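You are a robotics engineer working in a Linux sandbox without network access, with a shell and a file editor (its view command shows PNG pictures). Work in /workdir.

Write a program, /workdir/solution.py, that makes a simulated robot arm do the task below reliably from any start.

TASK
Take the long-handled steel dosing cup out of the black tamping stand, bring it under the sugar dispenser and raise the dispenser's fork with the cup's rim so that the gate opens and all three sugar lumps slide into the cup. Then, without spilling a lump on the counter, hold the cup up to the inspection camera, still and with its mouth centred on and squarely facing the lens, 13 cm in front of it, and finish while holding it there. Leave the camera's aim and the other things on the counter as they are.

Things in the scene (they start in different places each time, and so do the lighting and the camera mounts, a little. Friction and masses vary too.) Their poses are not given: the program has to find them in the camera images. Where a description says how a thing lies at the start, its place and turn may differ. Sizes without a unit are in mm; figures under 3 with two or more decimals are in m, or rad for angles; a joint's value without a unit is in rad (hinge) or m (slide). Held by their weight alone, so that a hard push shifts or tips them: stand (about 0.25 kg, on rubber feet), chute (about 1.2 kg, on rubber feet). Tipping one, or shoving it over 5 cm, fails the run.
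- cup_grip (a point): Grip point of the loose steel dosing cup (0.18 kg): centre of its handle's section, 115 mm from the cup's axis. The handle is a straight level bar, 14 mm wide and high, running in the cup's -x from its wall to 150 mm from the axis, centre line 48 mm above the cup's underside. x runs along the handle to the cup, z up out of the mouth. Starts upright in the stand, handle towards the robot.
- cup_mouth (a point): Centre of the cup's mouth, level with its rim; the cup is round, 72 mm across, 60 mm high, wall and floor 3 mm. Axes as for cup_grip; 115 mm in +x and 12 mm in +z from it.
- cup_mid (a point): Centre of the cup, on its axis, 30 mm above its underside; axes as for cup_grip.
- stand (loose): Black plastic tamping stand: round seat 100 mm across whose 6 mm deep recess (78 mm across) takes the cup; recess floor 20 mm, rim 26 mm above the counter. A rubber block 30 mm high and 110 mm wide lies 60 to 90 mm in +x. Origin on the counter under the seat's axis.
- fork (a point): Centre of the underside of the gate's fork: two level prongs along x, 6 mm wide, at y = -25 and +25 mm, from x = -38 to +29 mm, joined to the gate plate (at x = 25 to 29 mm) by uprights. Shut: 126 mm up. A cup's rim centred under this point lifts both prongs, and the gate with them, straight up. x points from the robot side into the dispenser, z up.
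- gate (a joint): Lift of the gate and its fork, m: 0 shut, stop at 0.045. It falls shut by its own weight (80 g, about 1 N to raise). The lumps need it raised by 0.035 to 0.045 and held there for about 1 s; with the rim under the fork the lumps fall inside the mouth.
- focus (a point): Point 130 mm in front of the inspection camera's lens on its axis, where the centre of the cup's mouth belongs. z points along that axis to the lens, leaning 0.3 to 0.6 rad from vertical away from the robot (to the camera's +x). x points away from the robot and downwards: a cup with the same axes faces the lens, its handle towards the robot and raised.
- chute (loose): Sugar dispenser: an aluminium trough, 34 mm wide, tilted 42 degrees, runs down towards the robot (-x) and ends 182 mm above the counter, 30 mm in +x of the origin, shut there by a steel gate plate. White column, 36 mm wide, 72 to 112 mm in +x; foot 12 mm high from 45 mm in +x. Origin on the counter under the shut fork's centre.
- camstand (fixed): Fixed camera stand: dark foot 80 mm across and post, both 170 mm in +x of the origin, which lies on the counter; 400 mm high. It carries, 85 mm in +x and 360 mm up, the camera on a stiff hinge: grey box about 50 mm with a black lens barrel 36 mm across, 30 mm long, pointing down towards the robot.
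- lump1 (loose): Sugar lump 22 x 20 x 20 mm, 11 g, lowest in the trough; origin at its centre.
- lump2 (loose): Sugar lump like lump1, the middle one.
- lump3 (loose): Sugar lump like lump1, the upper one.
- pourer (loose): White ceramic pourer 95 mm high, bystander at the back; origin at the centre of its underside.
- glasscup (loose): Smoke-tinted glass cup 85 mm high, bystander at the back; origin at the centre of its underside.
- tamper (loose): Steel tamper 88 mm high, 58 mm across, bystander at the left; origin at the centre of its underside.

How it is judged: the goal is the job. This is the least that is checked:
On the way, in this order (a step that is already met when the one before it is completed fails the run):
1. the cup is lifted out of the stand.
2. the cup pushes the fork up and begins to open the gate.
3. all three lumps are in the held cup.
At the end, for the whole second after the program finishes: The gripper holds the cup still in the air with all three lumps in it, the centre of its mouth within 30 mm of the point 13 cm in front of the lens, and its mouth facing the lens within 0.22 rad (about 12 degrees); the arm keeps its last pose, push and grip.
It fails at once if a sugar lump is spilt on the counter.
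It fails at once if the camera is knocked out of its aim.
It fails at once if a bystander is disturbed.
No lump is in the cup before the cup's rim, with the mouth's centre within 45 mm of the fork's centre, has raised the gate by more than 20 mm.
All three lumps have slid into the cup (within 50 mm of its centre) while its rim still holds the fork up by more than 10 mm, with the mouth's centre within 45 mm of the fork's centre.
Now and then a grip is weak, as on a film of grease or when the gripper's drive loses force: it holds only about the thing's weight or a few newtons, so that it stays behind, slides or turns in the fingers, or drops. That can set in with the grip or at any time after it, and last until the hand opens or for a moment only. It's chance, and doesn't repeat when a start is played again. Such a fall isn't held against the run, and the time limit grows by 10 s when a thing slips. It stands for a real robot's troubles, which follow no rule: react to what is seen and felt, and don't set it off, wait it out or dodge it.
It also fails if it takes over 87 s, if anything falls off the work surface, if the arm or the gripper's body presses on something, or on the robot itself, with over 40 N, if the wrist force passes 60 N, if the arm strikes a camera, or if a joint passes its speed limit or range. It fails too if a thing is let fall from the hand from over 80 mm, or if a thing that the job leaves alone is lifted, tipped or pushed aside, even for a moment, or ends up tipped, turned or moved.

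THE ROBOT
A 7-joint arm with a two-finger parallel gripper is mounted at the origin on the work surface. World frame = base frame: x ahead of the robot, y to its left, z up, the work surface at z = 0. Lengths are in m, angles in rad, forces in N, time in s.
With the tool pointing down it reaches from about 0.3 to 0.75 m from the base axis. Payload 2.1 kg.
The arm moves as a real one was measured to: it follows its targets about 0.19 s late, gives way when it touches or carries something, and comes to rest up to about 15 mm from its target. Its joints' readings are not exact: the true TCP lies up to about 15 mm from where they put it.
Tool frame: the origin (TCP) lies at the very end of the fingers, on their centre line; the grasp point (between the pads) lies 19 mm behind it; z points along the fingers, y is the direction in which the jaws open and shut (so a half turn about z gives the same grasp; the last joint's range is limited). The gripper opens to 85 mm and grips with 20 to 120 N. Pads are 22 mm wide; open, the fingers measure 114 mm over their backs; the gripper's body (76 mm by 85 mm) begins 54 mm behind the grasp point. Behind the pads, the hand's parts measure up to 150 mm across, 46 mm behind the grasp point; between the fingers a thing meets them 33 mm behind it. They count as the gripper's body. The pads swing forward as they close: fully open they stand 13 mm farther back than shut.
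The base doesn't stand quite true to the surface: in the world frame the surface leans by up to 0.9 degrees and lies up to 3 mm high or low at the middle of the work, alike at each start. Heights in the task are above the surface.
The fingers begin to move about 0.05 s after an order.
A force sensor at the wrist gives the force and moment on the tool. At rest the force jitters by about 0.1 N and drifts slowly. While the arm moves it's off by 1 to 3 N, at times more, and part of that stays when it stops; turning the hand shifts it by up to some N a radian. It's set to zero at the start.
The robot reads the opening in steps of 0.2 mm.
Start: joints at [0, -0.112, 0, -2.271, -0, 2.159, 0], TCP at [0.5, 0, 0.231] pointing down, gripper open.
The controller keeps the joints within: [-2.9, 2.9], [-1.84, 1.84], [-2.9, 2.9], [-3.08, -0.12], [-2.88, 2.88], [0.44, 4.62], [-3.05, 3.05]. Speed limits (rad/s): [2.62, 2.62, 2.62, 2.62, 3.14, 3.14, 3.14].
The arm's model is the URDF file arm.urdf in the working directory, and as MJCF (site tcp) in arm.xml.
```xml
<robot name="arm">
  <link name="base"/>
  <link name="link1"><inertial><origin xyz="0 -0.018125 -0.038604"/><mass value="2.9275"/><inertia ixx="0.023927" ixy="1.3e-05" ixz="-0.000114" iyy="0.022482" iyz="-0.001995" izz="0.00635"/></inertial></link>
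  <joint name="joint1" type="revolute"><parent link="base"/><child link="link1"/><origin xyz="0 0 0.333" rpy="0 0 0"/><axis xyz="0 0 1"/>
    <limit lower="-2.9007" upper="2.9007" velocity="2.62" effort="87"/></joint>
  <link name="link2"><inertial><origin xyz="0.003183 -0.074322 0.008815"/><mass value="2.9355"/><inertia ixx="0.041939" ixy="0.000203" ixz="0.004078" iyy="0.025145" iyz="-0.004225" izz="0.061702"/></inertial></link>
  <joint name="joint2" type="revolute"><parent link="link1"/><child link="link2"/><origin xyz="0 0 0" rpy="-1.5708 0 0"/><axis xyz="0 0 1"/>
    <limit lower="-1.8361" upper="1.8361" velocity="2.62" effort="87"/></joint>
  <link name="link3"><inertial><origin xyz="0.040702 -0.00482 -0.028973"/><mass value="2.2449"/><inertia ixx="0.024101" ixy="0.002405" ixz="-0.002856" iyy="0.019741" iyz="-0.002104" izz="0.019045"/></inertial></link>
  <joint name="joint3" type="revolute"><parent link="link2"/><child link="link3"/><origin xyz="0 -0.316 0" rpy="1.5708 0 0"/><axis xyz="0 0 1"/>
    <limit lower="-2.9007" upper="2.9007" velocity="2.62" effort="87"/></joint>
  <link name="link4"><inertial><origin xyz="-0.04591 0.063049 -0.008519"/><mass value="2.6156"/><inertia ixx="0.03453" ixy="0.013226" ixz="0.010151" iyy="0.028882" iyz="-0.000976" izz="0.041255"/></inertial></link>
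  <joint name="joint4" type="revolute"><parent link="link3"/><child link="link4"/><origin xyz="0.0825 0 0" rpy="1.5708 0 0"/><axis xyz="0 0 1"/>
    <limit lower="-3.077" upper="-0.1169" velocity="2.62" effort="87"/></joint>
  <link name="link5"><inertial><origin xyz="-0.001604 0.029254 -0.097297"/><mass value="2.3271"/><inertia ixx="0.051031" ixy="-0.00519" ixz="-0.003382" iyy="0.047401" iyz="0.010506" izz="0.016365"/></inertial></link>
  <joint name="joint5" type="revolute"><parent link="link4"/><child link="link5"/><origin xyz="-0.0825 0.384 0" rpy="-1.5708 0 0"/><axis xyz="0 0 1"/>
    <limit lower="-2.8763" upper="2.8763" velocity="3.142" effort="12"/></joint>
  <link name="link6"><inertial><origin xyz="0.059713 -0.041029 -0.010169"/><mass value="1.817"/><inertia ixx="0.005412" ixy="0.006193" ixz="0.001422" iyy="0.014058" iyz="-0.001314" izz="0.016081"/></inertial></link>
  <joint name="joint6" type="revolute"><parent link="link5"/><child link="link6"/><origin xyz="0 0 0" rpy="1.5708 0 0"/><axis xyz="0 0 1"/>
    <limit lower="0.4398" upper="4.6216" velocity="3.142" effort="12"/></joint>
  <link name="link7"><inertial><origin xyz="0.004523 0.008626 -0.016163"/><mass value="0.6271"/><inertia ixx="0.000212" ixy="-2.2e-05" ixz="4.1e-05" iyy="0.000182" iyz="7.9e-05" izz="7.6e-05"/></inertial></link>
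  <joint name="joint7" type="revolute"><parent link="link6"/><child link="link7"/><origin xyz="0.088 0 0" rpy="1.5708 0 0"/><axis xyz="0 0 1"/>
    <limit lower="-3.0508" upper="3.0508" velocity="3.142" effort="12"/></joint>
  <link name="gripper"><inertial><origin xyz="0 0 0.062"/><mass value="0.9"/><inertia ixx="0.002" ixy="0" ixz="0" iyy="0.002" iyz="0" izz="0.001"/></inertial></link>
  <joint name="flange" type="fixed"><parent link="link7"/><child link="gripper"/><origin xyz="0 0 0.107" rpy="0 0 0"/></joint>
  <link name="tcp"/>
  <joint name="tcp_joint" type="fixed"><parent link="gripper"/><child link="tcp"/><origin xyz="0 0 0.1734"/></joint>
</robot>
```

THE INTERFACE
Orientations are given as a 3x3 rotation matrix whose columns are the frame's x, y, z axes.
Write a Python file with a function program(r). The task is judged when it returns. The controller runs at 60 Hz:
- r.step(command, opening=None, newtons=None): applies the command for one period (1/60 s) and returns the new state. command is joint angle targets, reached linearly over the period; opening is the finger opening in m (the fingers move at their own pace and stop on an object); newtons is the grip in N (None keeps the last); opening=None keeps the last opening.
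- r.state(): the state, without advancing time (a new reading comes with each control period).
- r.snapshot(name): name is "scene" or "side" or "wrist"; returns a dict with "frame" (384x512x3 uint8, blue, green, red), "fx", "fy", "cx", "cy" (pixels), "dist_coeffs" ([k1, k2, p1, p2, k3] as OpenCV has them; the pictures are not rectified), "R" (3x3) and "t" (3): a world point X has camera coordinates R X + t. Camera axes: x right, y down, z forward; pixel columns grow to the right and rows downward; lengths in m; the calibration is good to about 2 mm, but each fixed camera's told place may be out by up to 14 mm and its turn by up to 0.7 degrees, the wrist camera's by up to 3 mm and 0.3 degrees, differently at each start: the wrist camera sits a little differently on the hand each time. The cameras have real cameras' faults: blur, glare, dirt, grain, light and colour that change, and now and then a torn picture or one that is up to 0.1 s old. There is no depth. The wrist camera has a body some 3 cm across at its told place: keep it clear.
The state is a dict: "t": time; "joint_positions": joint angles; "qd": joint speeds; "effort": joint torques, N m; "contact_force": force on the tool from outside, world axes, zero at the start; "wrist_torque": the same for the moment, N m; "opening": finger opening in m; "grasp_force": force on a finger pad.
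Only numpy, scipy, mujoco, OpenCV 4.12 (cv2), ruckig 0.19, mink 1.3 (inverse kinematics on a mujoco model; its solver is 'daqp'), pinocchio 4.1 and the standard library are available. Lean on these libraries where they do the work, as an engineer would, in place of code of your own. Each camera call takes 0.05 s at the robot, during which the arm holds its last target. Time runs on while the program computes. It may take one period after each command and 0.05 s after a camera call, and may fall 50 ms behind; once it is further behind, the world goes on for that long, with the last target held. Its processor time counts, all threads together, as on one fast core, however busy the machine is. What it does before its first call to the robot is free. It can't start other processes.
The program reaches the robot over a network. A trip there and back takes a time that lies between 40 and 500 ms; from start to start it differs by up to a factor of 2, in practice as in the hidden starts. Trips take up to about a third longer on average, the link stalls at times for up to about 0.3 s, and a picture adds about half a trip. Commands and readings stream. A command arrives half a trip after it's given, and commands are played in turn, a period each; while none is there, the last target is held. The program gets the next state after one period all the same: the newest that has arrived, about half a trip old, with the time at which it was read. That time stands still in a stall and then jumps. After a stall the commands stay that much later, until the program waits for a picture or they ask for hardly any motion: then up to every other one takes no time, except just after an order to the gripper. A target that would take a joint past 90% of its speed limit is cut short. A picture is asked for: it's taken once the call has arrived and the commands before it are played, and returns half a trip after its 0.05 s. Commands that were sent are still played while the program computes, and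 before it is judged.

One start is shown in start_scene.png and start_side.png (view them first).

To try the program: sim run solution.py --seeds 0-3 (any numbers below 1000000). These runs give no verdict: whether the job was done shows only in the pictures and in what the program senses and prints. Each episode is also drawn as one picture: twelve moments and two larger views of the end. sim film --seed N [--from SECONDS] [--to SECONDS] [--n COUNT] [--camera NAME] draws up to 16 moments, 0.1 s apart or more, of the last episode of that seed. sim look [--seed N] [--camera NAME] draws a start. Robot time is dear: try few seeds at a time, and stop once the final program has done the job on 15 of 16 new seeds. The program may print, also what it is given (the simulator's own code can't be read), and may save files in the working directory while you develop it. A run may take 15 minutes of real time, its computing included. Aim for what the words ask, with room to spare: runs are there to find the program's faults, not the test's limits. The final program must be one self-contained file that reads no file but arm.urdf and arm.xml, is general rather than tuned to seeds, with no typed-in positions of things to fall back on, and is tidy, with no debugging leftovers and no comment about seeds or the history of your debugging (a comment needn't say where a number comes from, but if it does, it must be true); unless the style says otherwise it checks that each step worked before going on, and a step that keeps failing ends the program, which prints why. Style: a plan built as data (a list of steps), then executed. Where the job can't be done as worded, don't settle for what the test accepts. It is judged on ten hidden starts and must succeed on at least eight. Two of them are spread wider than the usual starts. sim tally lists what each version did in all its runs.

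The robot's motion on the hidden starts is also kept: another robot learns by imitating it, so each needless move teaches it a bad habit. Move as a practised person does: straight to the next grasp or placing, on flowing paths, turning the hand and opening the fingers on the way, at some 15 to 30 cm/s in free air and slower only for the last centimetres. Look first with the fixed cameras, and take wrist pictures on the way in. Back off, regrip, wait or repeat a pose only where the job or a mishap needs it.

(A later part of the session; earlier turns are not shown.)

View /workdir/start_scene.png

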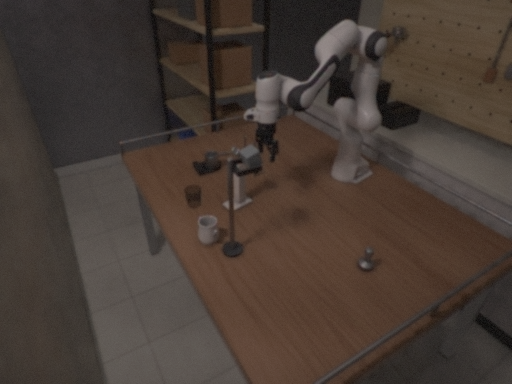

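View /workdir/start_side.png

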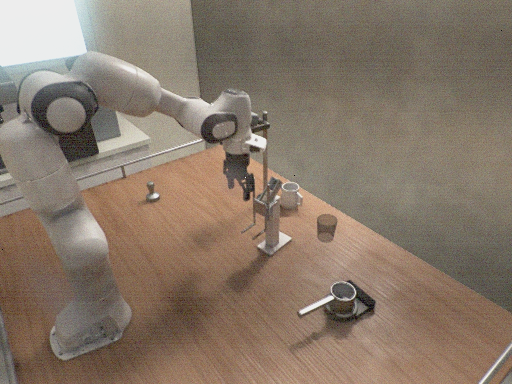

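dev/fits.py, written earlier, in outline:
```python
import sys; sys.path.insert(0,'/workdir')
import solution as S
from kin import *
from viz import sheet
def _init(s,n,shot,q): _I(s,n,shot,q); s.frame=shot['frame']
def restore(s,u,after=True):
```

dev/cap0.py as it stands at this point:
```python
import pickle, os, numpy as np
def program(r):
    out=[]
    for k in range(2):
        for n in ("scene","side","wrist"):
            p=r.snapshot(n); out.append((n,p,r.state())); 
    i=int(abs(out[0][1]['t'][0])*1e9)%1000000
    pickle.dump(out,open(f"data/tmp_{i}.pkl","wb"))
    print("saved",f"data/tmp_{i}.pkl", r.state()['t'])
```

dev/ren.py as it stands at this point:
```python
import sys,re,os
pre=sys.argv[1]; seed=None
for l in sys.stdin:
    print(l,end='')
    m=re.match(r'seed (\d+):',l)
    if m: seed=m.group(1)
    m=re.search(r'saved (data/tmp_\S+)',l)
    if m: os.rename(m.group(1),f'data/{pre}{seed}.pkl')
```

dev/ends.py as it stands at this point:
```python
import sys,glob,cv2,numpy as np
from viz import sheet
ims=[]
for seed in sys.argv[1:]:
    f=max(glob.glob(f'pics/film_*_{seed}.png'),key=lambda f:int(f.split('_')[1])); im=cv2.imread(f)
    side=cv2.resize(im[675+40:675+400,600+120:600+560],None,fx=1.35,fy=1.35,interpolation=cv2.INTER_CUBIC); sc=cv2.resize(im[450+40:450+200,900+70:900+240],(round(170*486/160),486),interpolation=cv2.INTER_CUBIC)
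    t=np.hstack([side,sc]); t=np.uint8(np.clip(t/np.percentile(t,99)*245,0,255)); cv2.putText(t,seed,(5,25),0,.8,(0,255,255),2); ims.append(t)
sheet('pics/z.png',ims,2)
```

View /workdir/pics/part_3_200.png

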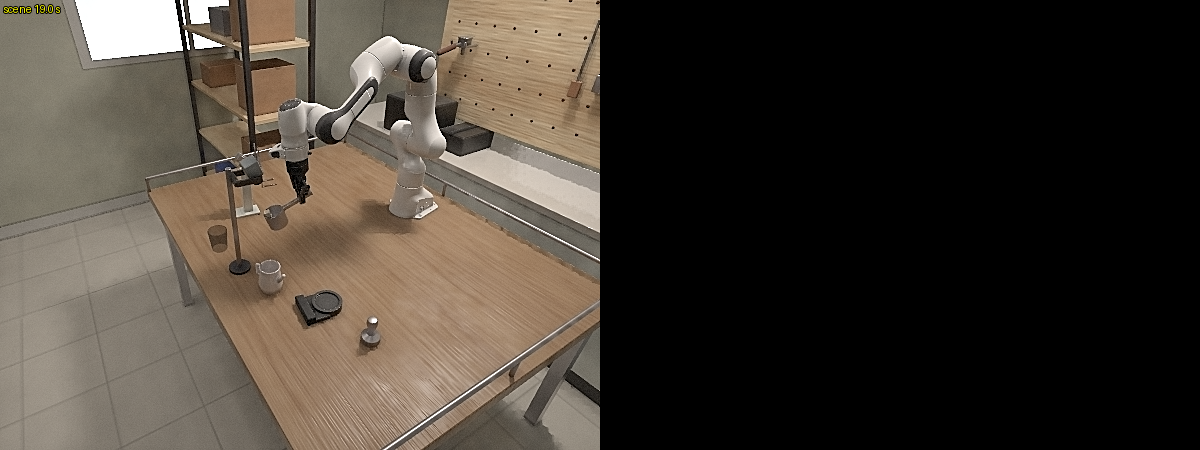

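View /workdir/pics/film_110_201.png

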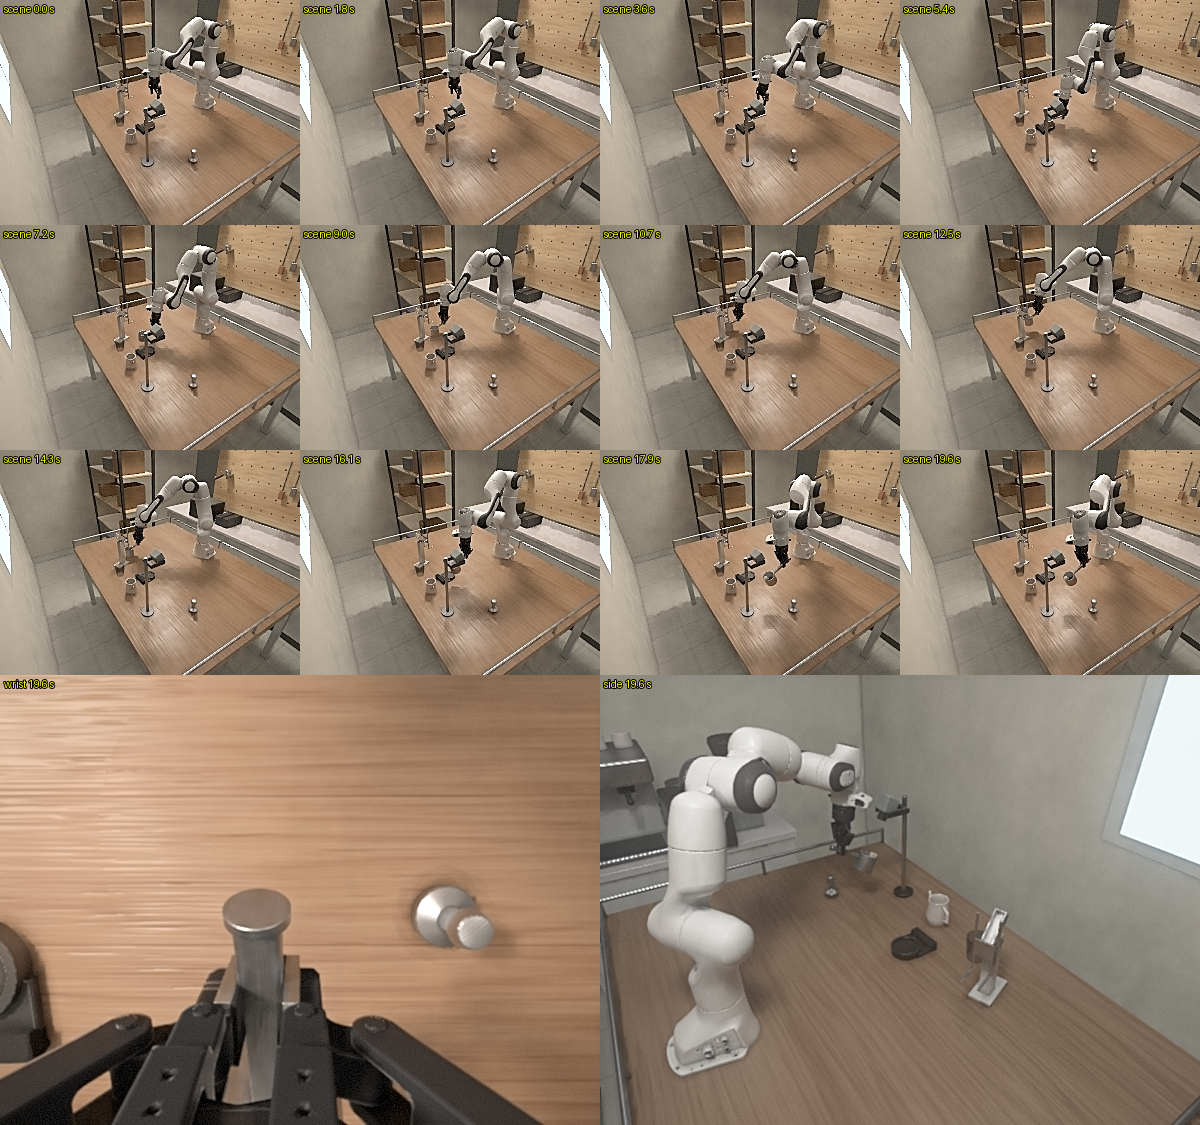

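```bash
cd /workdir && export OMP_NUM_THREADS=1 OPENBLAS_NUM_THREADS=1; cat > dev/verify.py <<'E'
"""Re-fit camera and cup to the simulator's own end frames."""
import sys,glob,subprocess,re
from fits import *
def crop(s,p,pt,label,half,out=330,wire=(),extra=()):
    c=s.project(p,pt[None])[0]; k=out/2/half; A=np.float32([[k,0,out/2-k*c[0]],[0,k,out/2-k*c[1]]])
    im=cv2.warpAffine(p.frame,A,(out,out),flags=cv2.INTER_CUBIC).astype(np.float32); im=np.uint8(np.clip(im/np.percentile(im,99.5)*240,0,255)); cv2.putText(im,label,(5,18),0,.5,(0,255,255),1)
    if wire:
        for a in s.outline(p,wire).pixels[::2]@A[:,:2].T+A[:,2]: cv2.circle(im,tuple(np.round(a*8).astype(int)),4,(0,255,0),-1,cv2.LINE_AA,3)
    for X in extra: cv2.drawMarker(im,tuple((s.project(p,X[None])[0]@A[:,:2].T+A[:,2]).round().astype(int)),(0,0,255),0,7)
    return im
ims=[]
for seed in sys.argv[1:]:
    d=L(f's{seed}')
    class R:
        def state(s): return d[0][2]
        def snapshot(s,n): return next(p for m,p,_ in d if m==n)
    j=S.Job(R()); j.find_things(); s=j.scene
    side=cv2.imread(max(glob.glob(f'pics/film_*_{seed}.png'),key=lambda f:int(f.split('_')[1])))[675:,600:]; scene=cv2.imread(f'pics/end_{seed}.png')[:,:600]
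    q=j.arm.solve(j.focus_pose()@S.GRIP_IN_CUP@S.pose(pitch=-j.lean-.1)@np.linalg.inv(S.GRASP),Q0,60).copy(); P=[]
    for n,im in(('side',side),('scene',scene)):
        sh=dict(R().snapshot(n)); k=600/512; sh.update(frame=cv2.GaussianBlur(im,(0,0),.5),fx=sh['fx']*k,fy=sh['fy']*k,cx=(sh['cx']+.5)*k-.5,cy=(sh['cy']+.5)*k-.5); P.append(S.Picture(n,sh,q))
    s.mount('cup',S.pose((0,0,-5))); s.doubt('side',[.001]*6); s.doubt('scene',[.001]*6); s.update(P,('post','column','stand')); s.search_aim(P+list(j.views)); s.update(P+list(j.views),('post','camera')); s.doubt('head',[.05]); c=s.update(P,('post','camera'))
    s.arrange(q); F=s.frame('head')@S.pose((0,0,-.16)); s.mount('cup',np.linalg.inv(s.frame('stand'))@F); own=s.freedoms('cup'); s.mean[own]=0
    def sc(o): s.mean[own[:3]]=o; return sum(s.match(p,('cup','handle'),0)[0] for p in P)
    s.mean[own[:3]]=max(np.mgrid[-4:5,-4:5,-4:5].reshape(3,-1).T*.01,key=sc); s.forget(own,(.01,.01,.01,.1,.1,.1)); s.update(P,('cup',)); s.forget(own,(.005,.005,.005,.1,.1,.1)); cc=s.update(P,('cup',)); s.arrange(q)
    dist,ang=S.mismatch(s.frame('cup'),s.frame('head')@S.pose((0,0,-.16))); print(seed,f'mouth {dist*1e3:.0f} mm, {ang:.2f} rad off; clarity camera {c["camera"]:.2f} cup {cc["cup"]:.2f}')
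    mid=(s.frame('head')@[0,0,-.08,1])[:3]
    for p in P: ims.append(crop(s,p,mid,f'{seed} {p.name}',62,wire=('bracket','head'),extra=[F[:3,3]]))
    for p in P: ims.append(crop(s,p,F[:3,3],'cup',20))
    for p in P: ims.append(crop(s,p,(s.frame('trough')@[.03,0,0,1])[:3],'trough',28))
sheet('pics/z.png',ims,6)
E
cat > dev/check.sh <<'E'
#!/bin/bash
cd /workdir; export OMP_NUM_THREADS=1 OPENBLAS_NUM_THREADS=1
for s in $(seq $1 $2); do f=$(sim film --seed $s --from 99 --n 1 --camera scene | awk '{print $2}'); cp $f pics/end_$s.png; f=$(ls -t pics/film_*_$s.png | head -1); echo $f >/dev/null; done
sim run dev/cap0.py --seeds $1-$2 | python dev/ren.py s >/dev/null; python dev/verify.py $(seq $1 $2)
E
chmod +x dev/check.sh; ls pics/film_*_10[12].png; dev/check.sh 200 203; ls pics/film_*_200.png
```

View /workdir/pics/z.png

```text
pics/film_99_101.png
pics/film_99_102.png
200 mouth 7 mm, 0.03 rad off; clarity camera 0.52 cup 0.51
201 mouth 7 mm, 0.05 rad off; clarity camera 0.49 cup 0.51
202 mouth 6 mm, 0.11 rad off; clarity camera 0.58 cup 0.62
203 mouth 11 mm, 0.05 rad off; clarity camera 0.57 cup 0.55
pics/film_110_200.png
```

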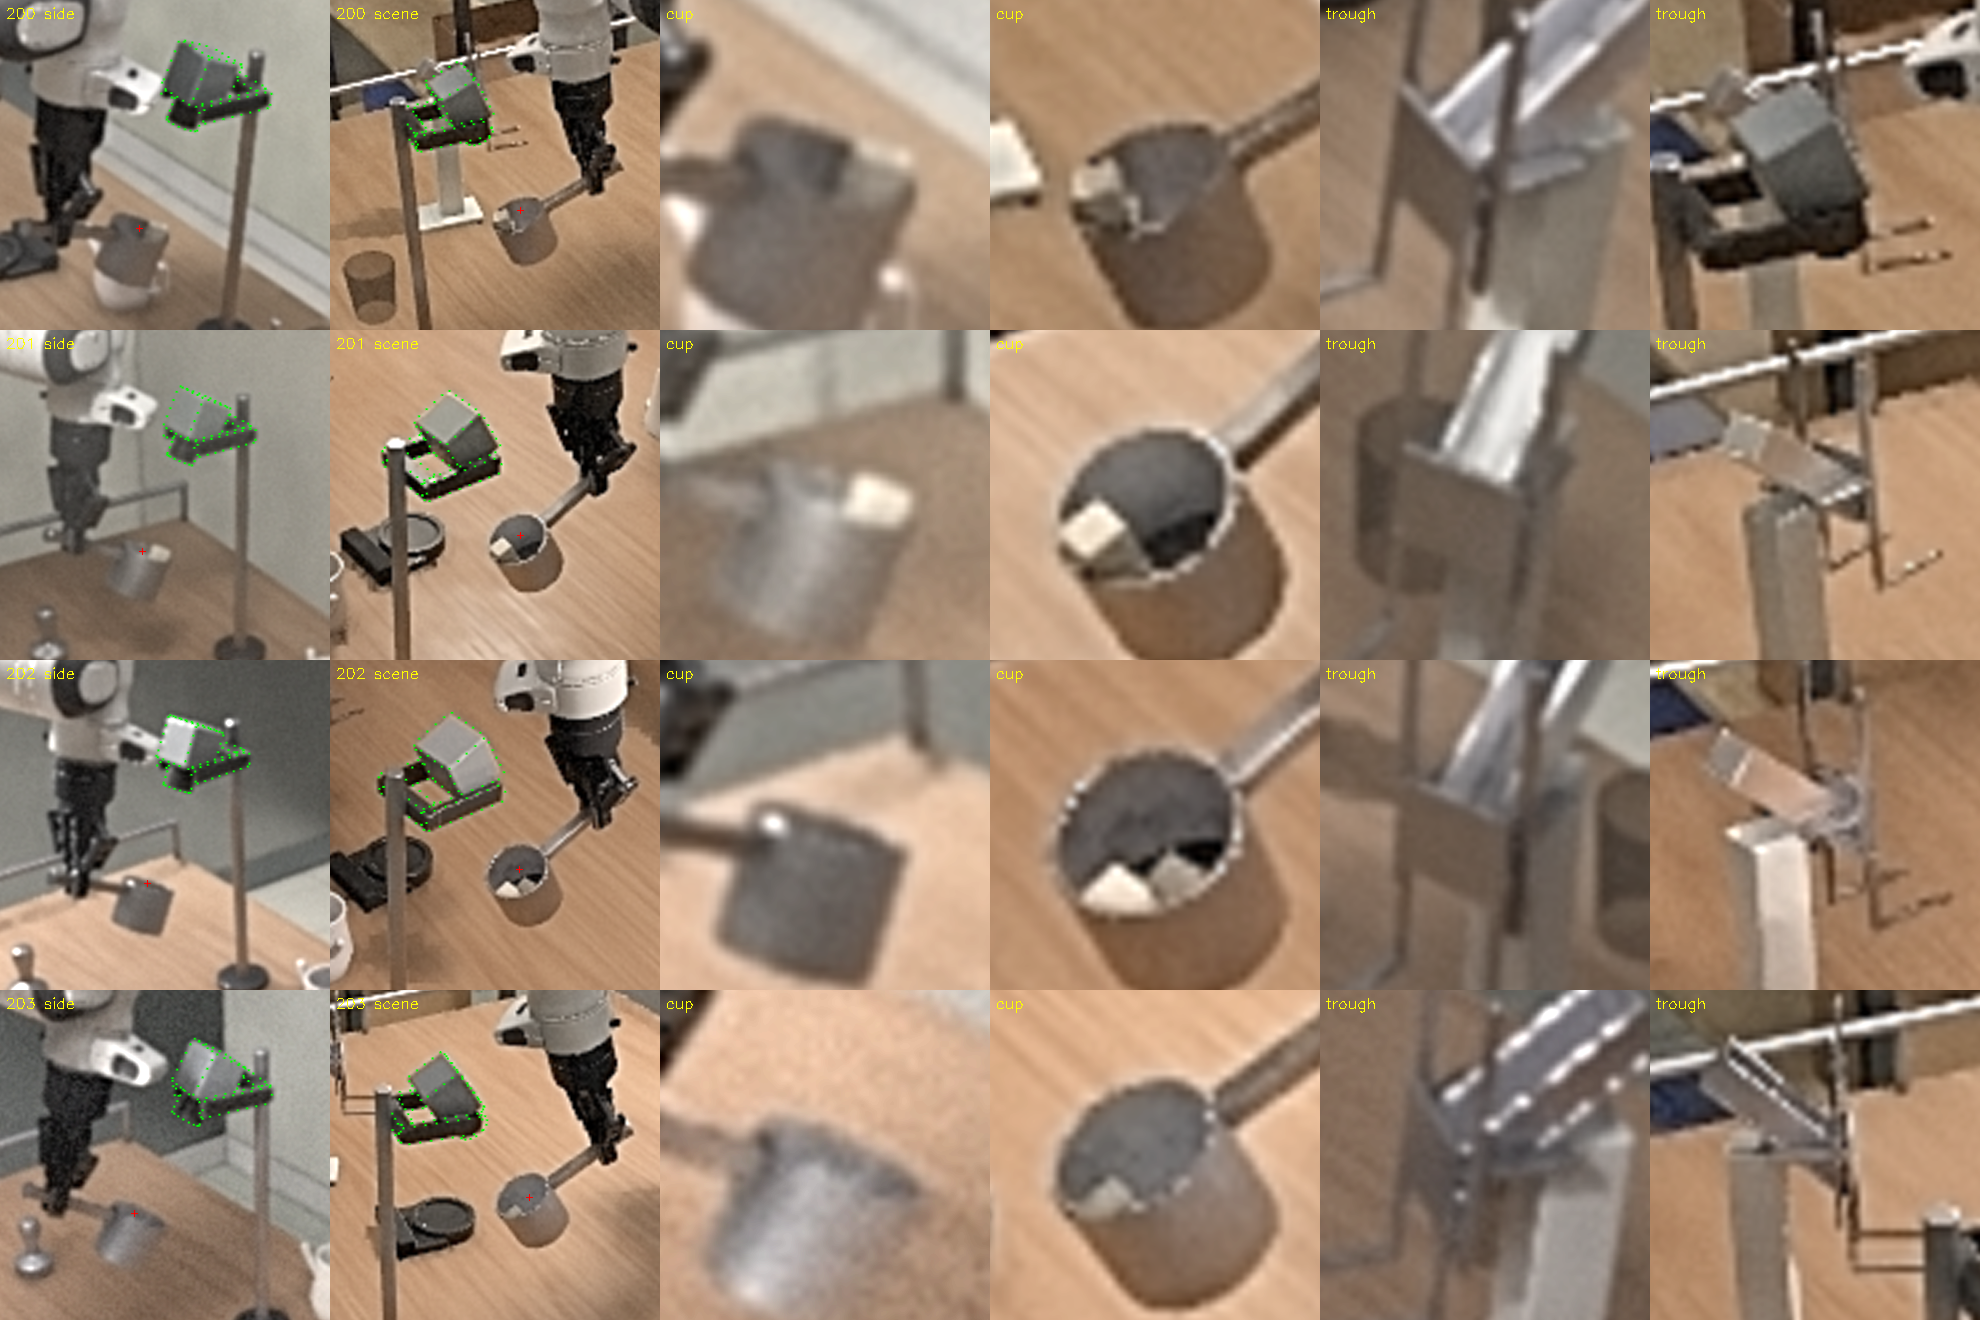

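```bash
cd /workdir && sim run solution.py --seeds 204-209 | grep -v "drawn\|printed"; dev/check.sh 204 209
```

View /workdir/pics/z.png

```text
seed 204: ran (15.67 s, 1.88 s of it while the program computed)
  peaks (forces smoothed over 0.04 s; joint_speed as a share of its limit): {'wrist_N': 3.73, 'joint_speed': 0.39}
    gate held 40 mm up
    holding the cup 1 mm and 0.01 rad from the camera's focus, as seen
seed 205: ran (15.81 s, 1.56 s of it while the program computed)
  peaks (forces smoothed over 0.04 s; joint_speed as a share of its limit): {'wrist_N': 3.03, 'joint_speed': 0.4}
    gate held 44 mm up
    holding the cup 3 mm and 0.01 rad from the camera's focus, as seen
seed 206: ran (17.67 s, 1.91 s of it while the program computed)
  peaks (forces smoothed over 0.04 s; joint_speed as a share of its limit): {'wrist_N': 3.53, 'joint_speed': 0.4}
    gate held 37 mm up
    holding the cup 2 mm and 0.00 rad from the camera's focus, as seen
seed 207: ran (16.27 s, 2.02 s of it while the program computed)
  peaks (forces smoothed over 0.04 s; joint_speed as a share of its limit): {'wrist_N': 3.29, 'joint_speed': 0.34}
    gate held 39 mm up
    holding the cup 3 mm and 0.00 rad from the camera's focus, as seen
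seed 208: ran (18.57 s, 2.08 s of it while the program computed)
  peaks (forces smoothed over 0.04 s; joint_speed as a share of its limit): {'wrist_N': 3.41, 'joint_speed': 0.35}
    gate held 39 mm up
    holding the cup 4 mm and 0.01 rad from the camera's focus, as seen
seed 209: ran (17.25 s, 2.05 s of it while the program computed)
  peaks (forces smoothed over 0.04 s; joint_speed as a share of its limit): {'wrist_N': 3.9, 'joint_speed': 0.45}
    gate held 36 mm up
    holding the cup 4 mm and 0.02 rad from the camera's focus, as seen
6 run
204 mouth 18 mm, 0.06 rad off; clarity camera 0.54 cup 0.49
205 mouth 11 mm, 0.09 rad off; clarity camera 0.50 cup 0.49
206 mouth 11 mm, 0.04 rad off; clarity camera 0.34 cup 0.54
207 mouth 9 mm, 0.11 rad off; clarity camera 0.50 cup 0.61
208 mouth 11 mm, 0.06 rad off; clarity camera 0.53 cup 0.58
209 mouth 14 mm, 0.09 rad off; clarity camera 0.54 cup 0.59
```

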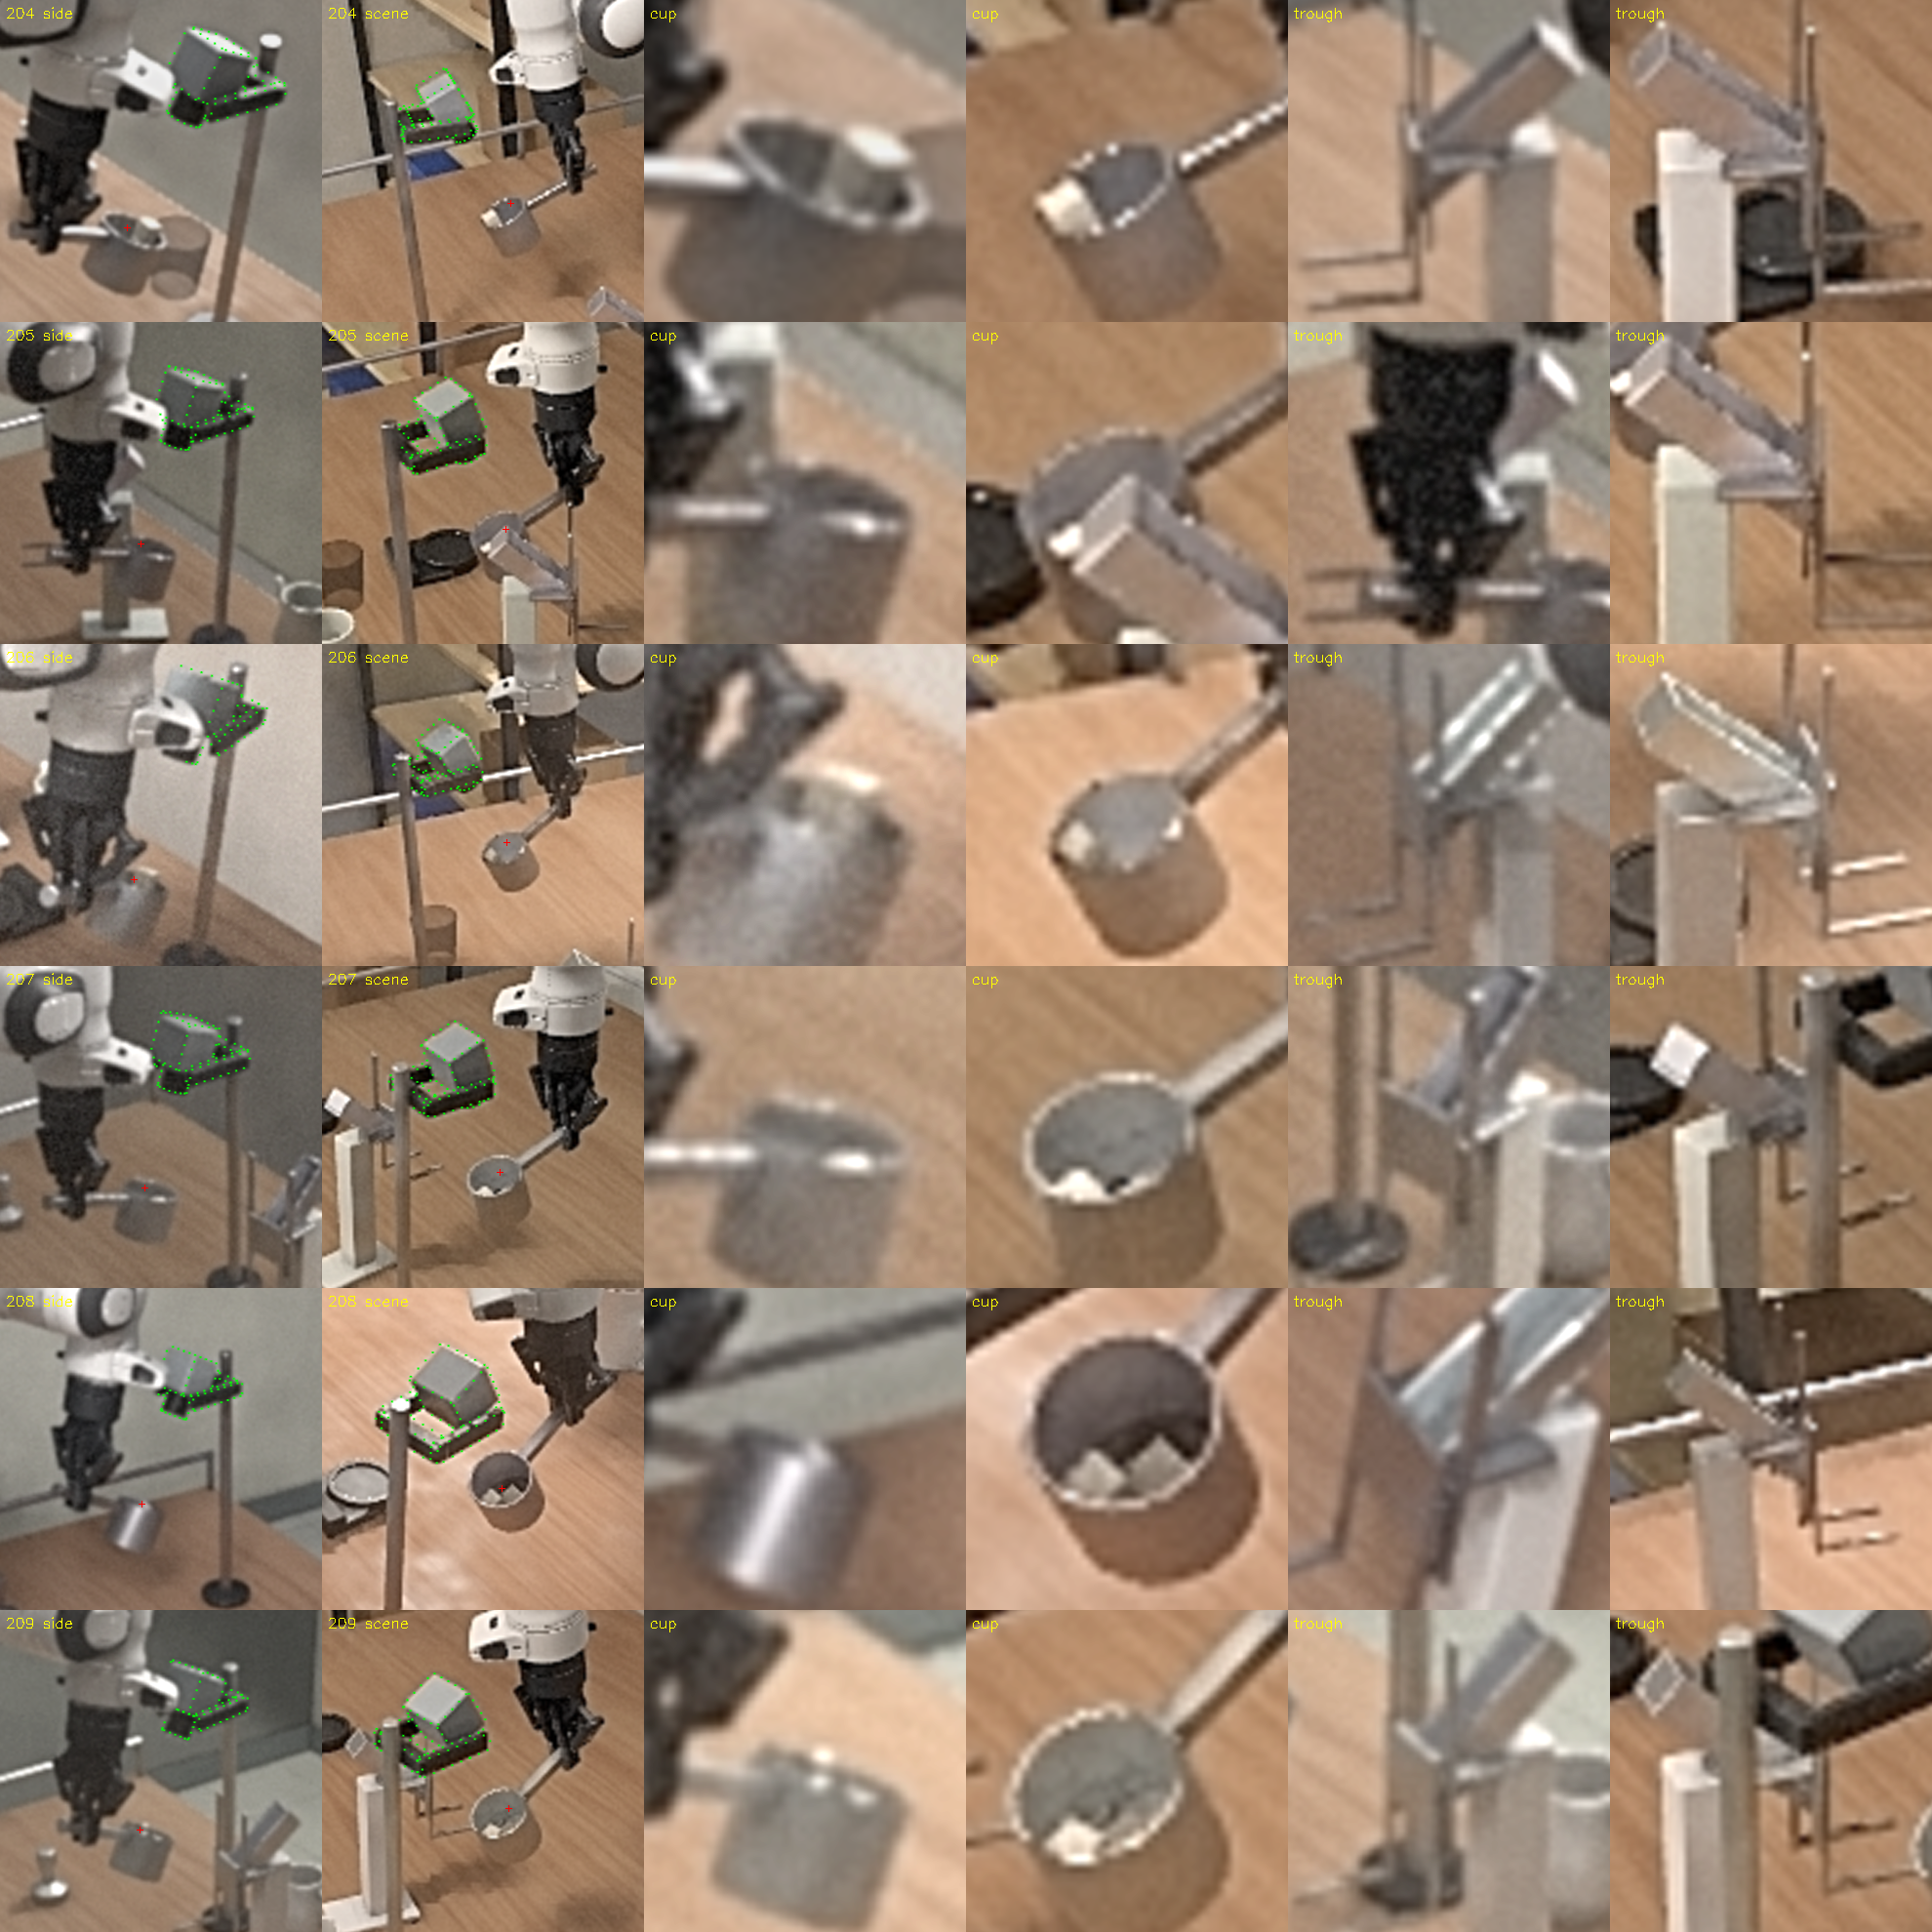

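```bash
cd /workdir && export OMP_NUM_THREADS=1 OPENBLAS_NUM_THREADS=1 && cmp solution.py dev/final_candidate.py && sim run solution.py --seeds 210-215 2>&1 | tail -120
```

```text
seed 210: ran (14.97 s, 1.57 s of it while the program computed)
  peaks (forces smoothed over 0.04 s; joint_speed as a share of its limit): {'wrist_N': 3.38, 'joint_speed': 0.39}
  printed:
    gate held 40 mm up
    holding the cup 1 mm and 0.01 rad from the camera's focus, as seen
seed 211: ran (18.12 s, 1.62 s of it while the program computed)
  peaks (forces smoothed over 0.04 s; joint_speed as a share of its limit): {'wrist_N': 3.6, 'joint_speed': 0.3}
  printed:
    gate held 38 mm up
    holding the cup 3 mm and 0.01 rad from the camera's focus, as seen
seed 212: ran (15.87 s, 2.01 s of it while the program computed)
  peaks (forces smoothed over 0.04 s; joint_speed as a share of its limit): {'wrist_N': 3.44, 'joint_speed': 0.31}
  printed:
    gate held 40 mm up
    holding the cup 2 mm and 0.00 rad from the camera's focus, as seen
seed 213: ran (20.63 s, 1.5 s of it while the program computed)
  peaks (forces smoothed over 0.04 s; joint_speed as a share of its limit): {'wrist_N': 3.6, 'joint_speed': 0.4}
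  printed:
    gate held 40 mm up
    holding the cup 2 mm and 0.00 rad from the camera's focus, as seen
seed 214: ran (17.66 s, 2.14 s of it while the program computed)
  peaks (forces smoothed over 0.04 s; joint_speed as a share of its limit): {'wrist_N': 3.28, 'joint_speed': 0.43}
  printed:
    gate held 39 mm up
    holding the cup 5 mm and 0.01 rad from the camera's focus, as seen
seed 215: ran (16.22 s, 1.96 s of it while the program computed)
  peaks (forces smoothed over 0.04 s; joint_speed as a share of its limit): {'wrist_N': 3.68, 'joint_speed': 0.29}
  printed:
    gate held 41 mm up
    holding the cup 2 mm and 0.01 rad from the camera's focus, as seen
seed 210 drawn, picture: /workdir/pics/film_132_210.png
seed 211 drawn, picture: /workdir/pics/film_132_211.png
seed 212 drawn, picture: /workdir/pics/film_132_212.png
seed 213 drawn, picture: /workdir/pics/film_132_213.png
seed 214 drawn, picture: /workdir/pics/film_132_214.png
seed 215 drawn, picture: /workdir/pics/film_132_215.png
6 run
```

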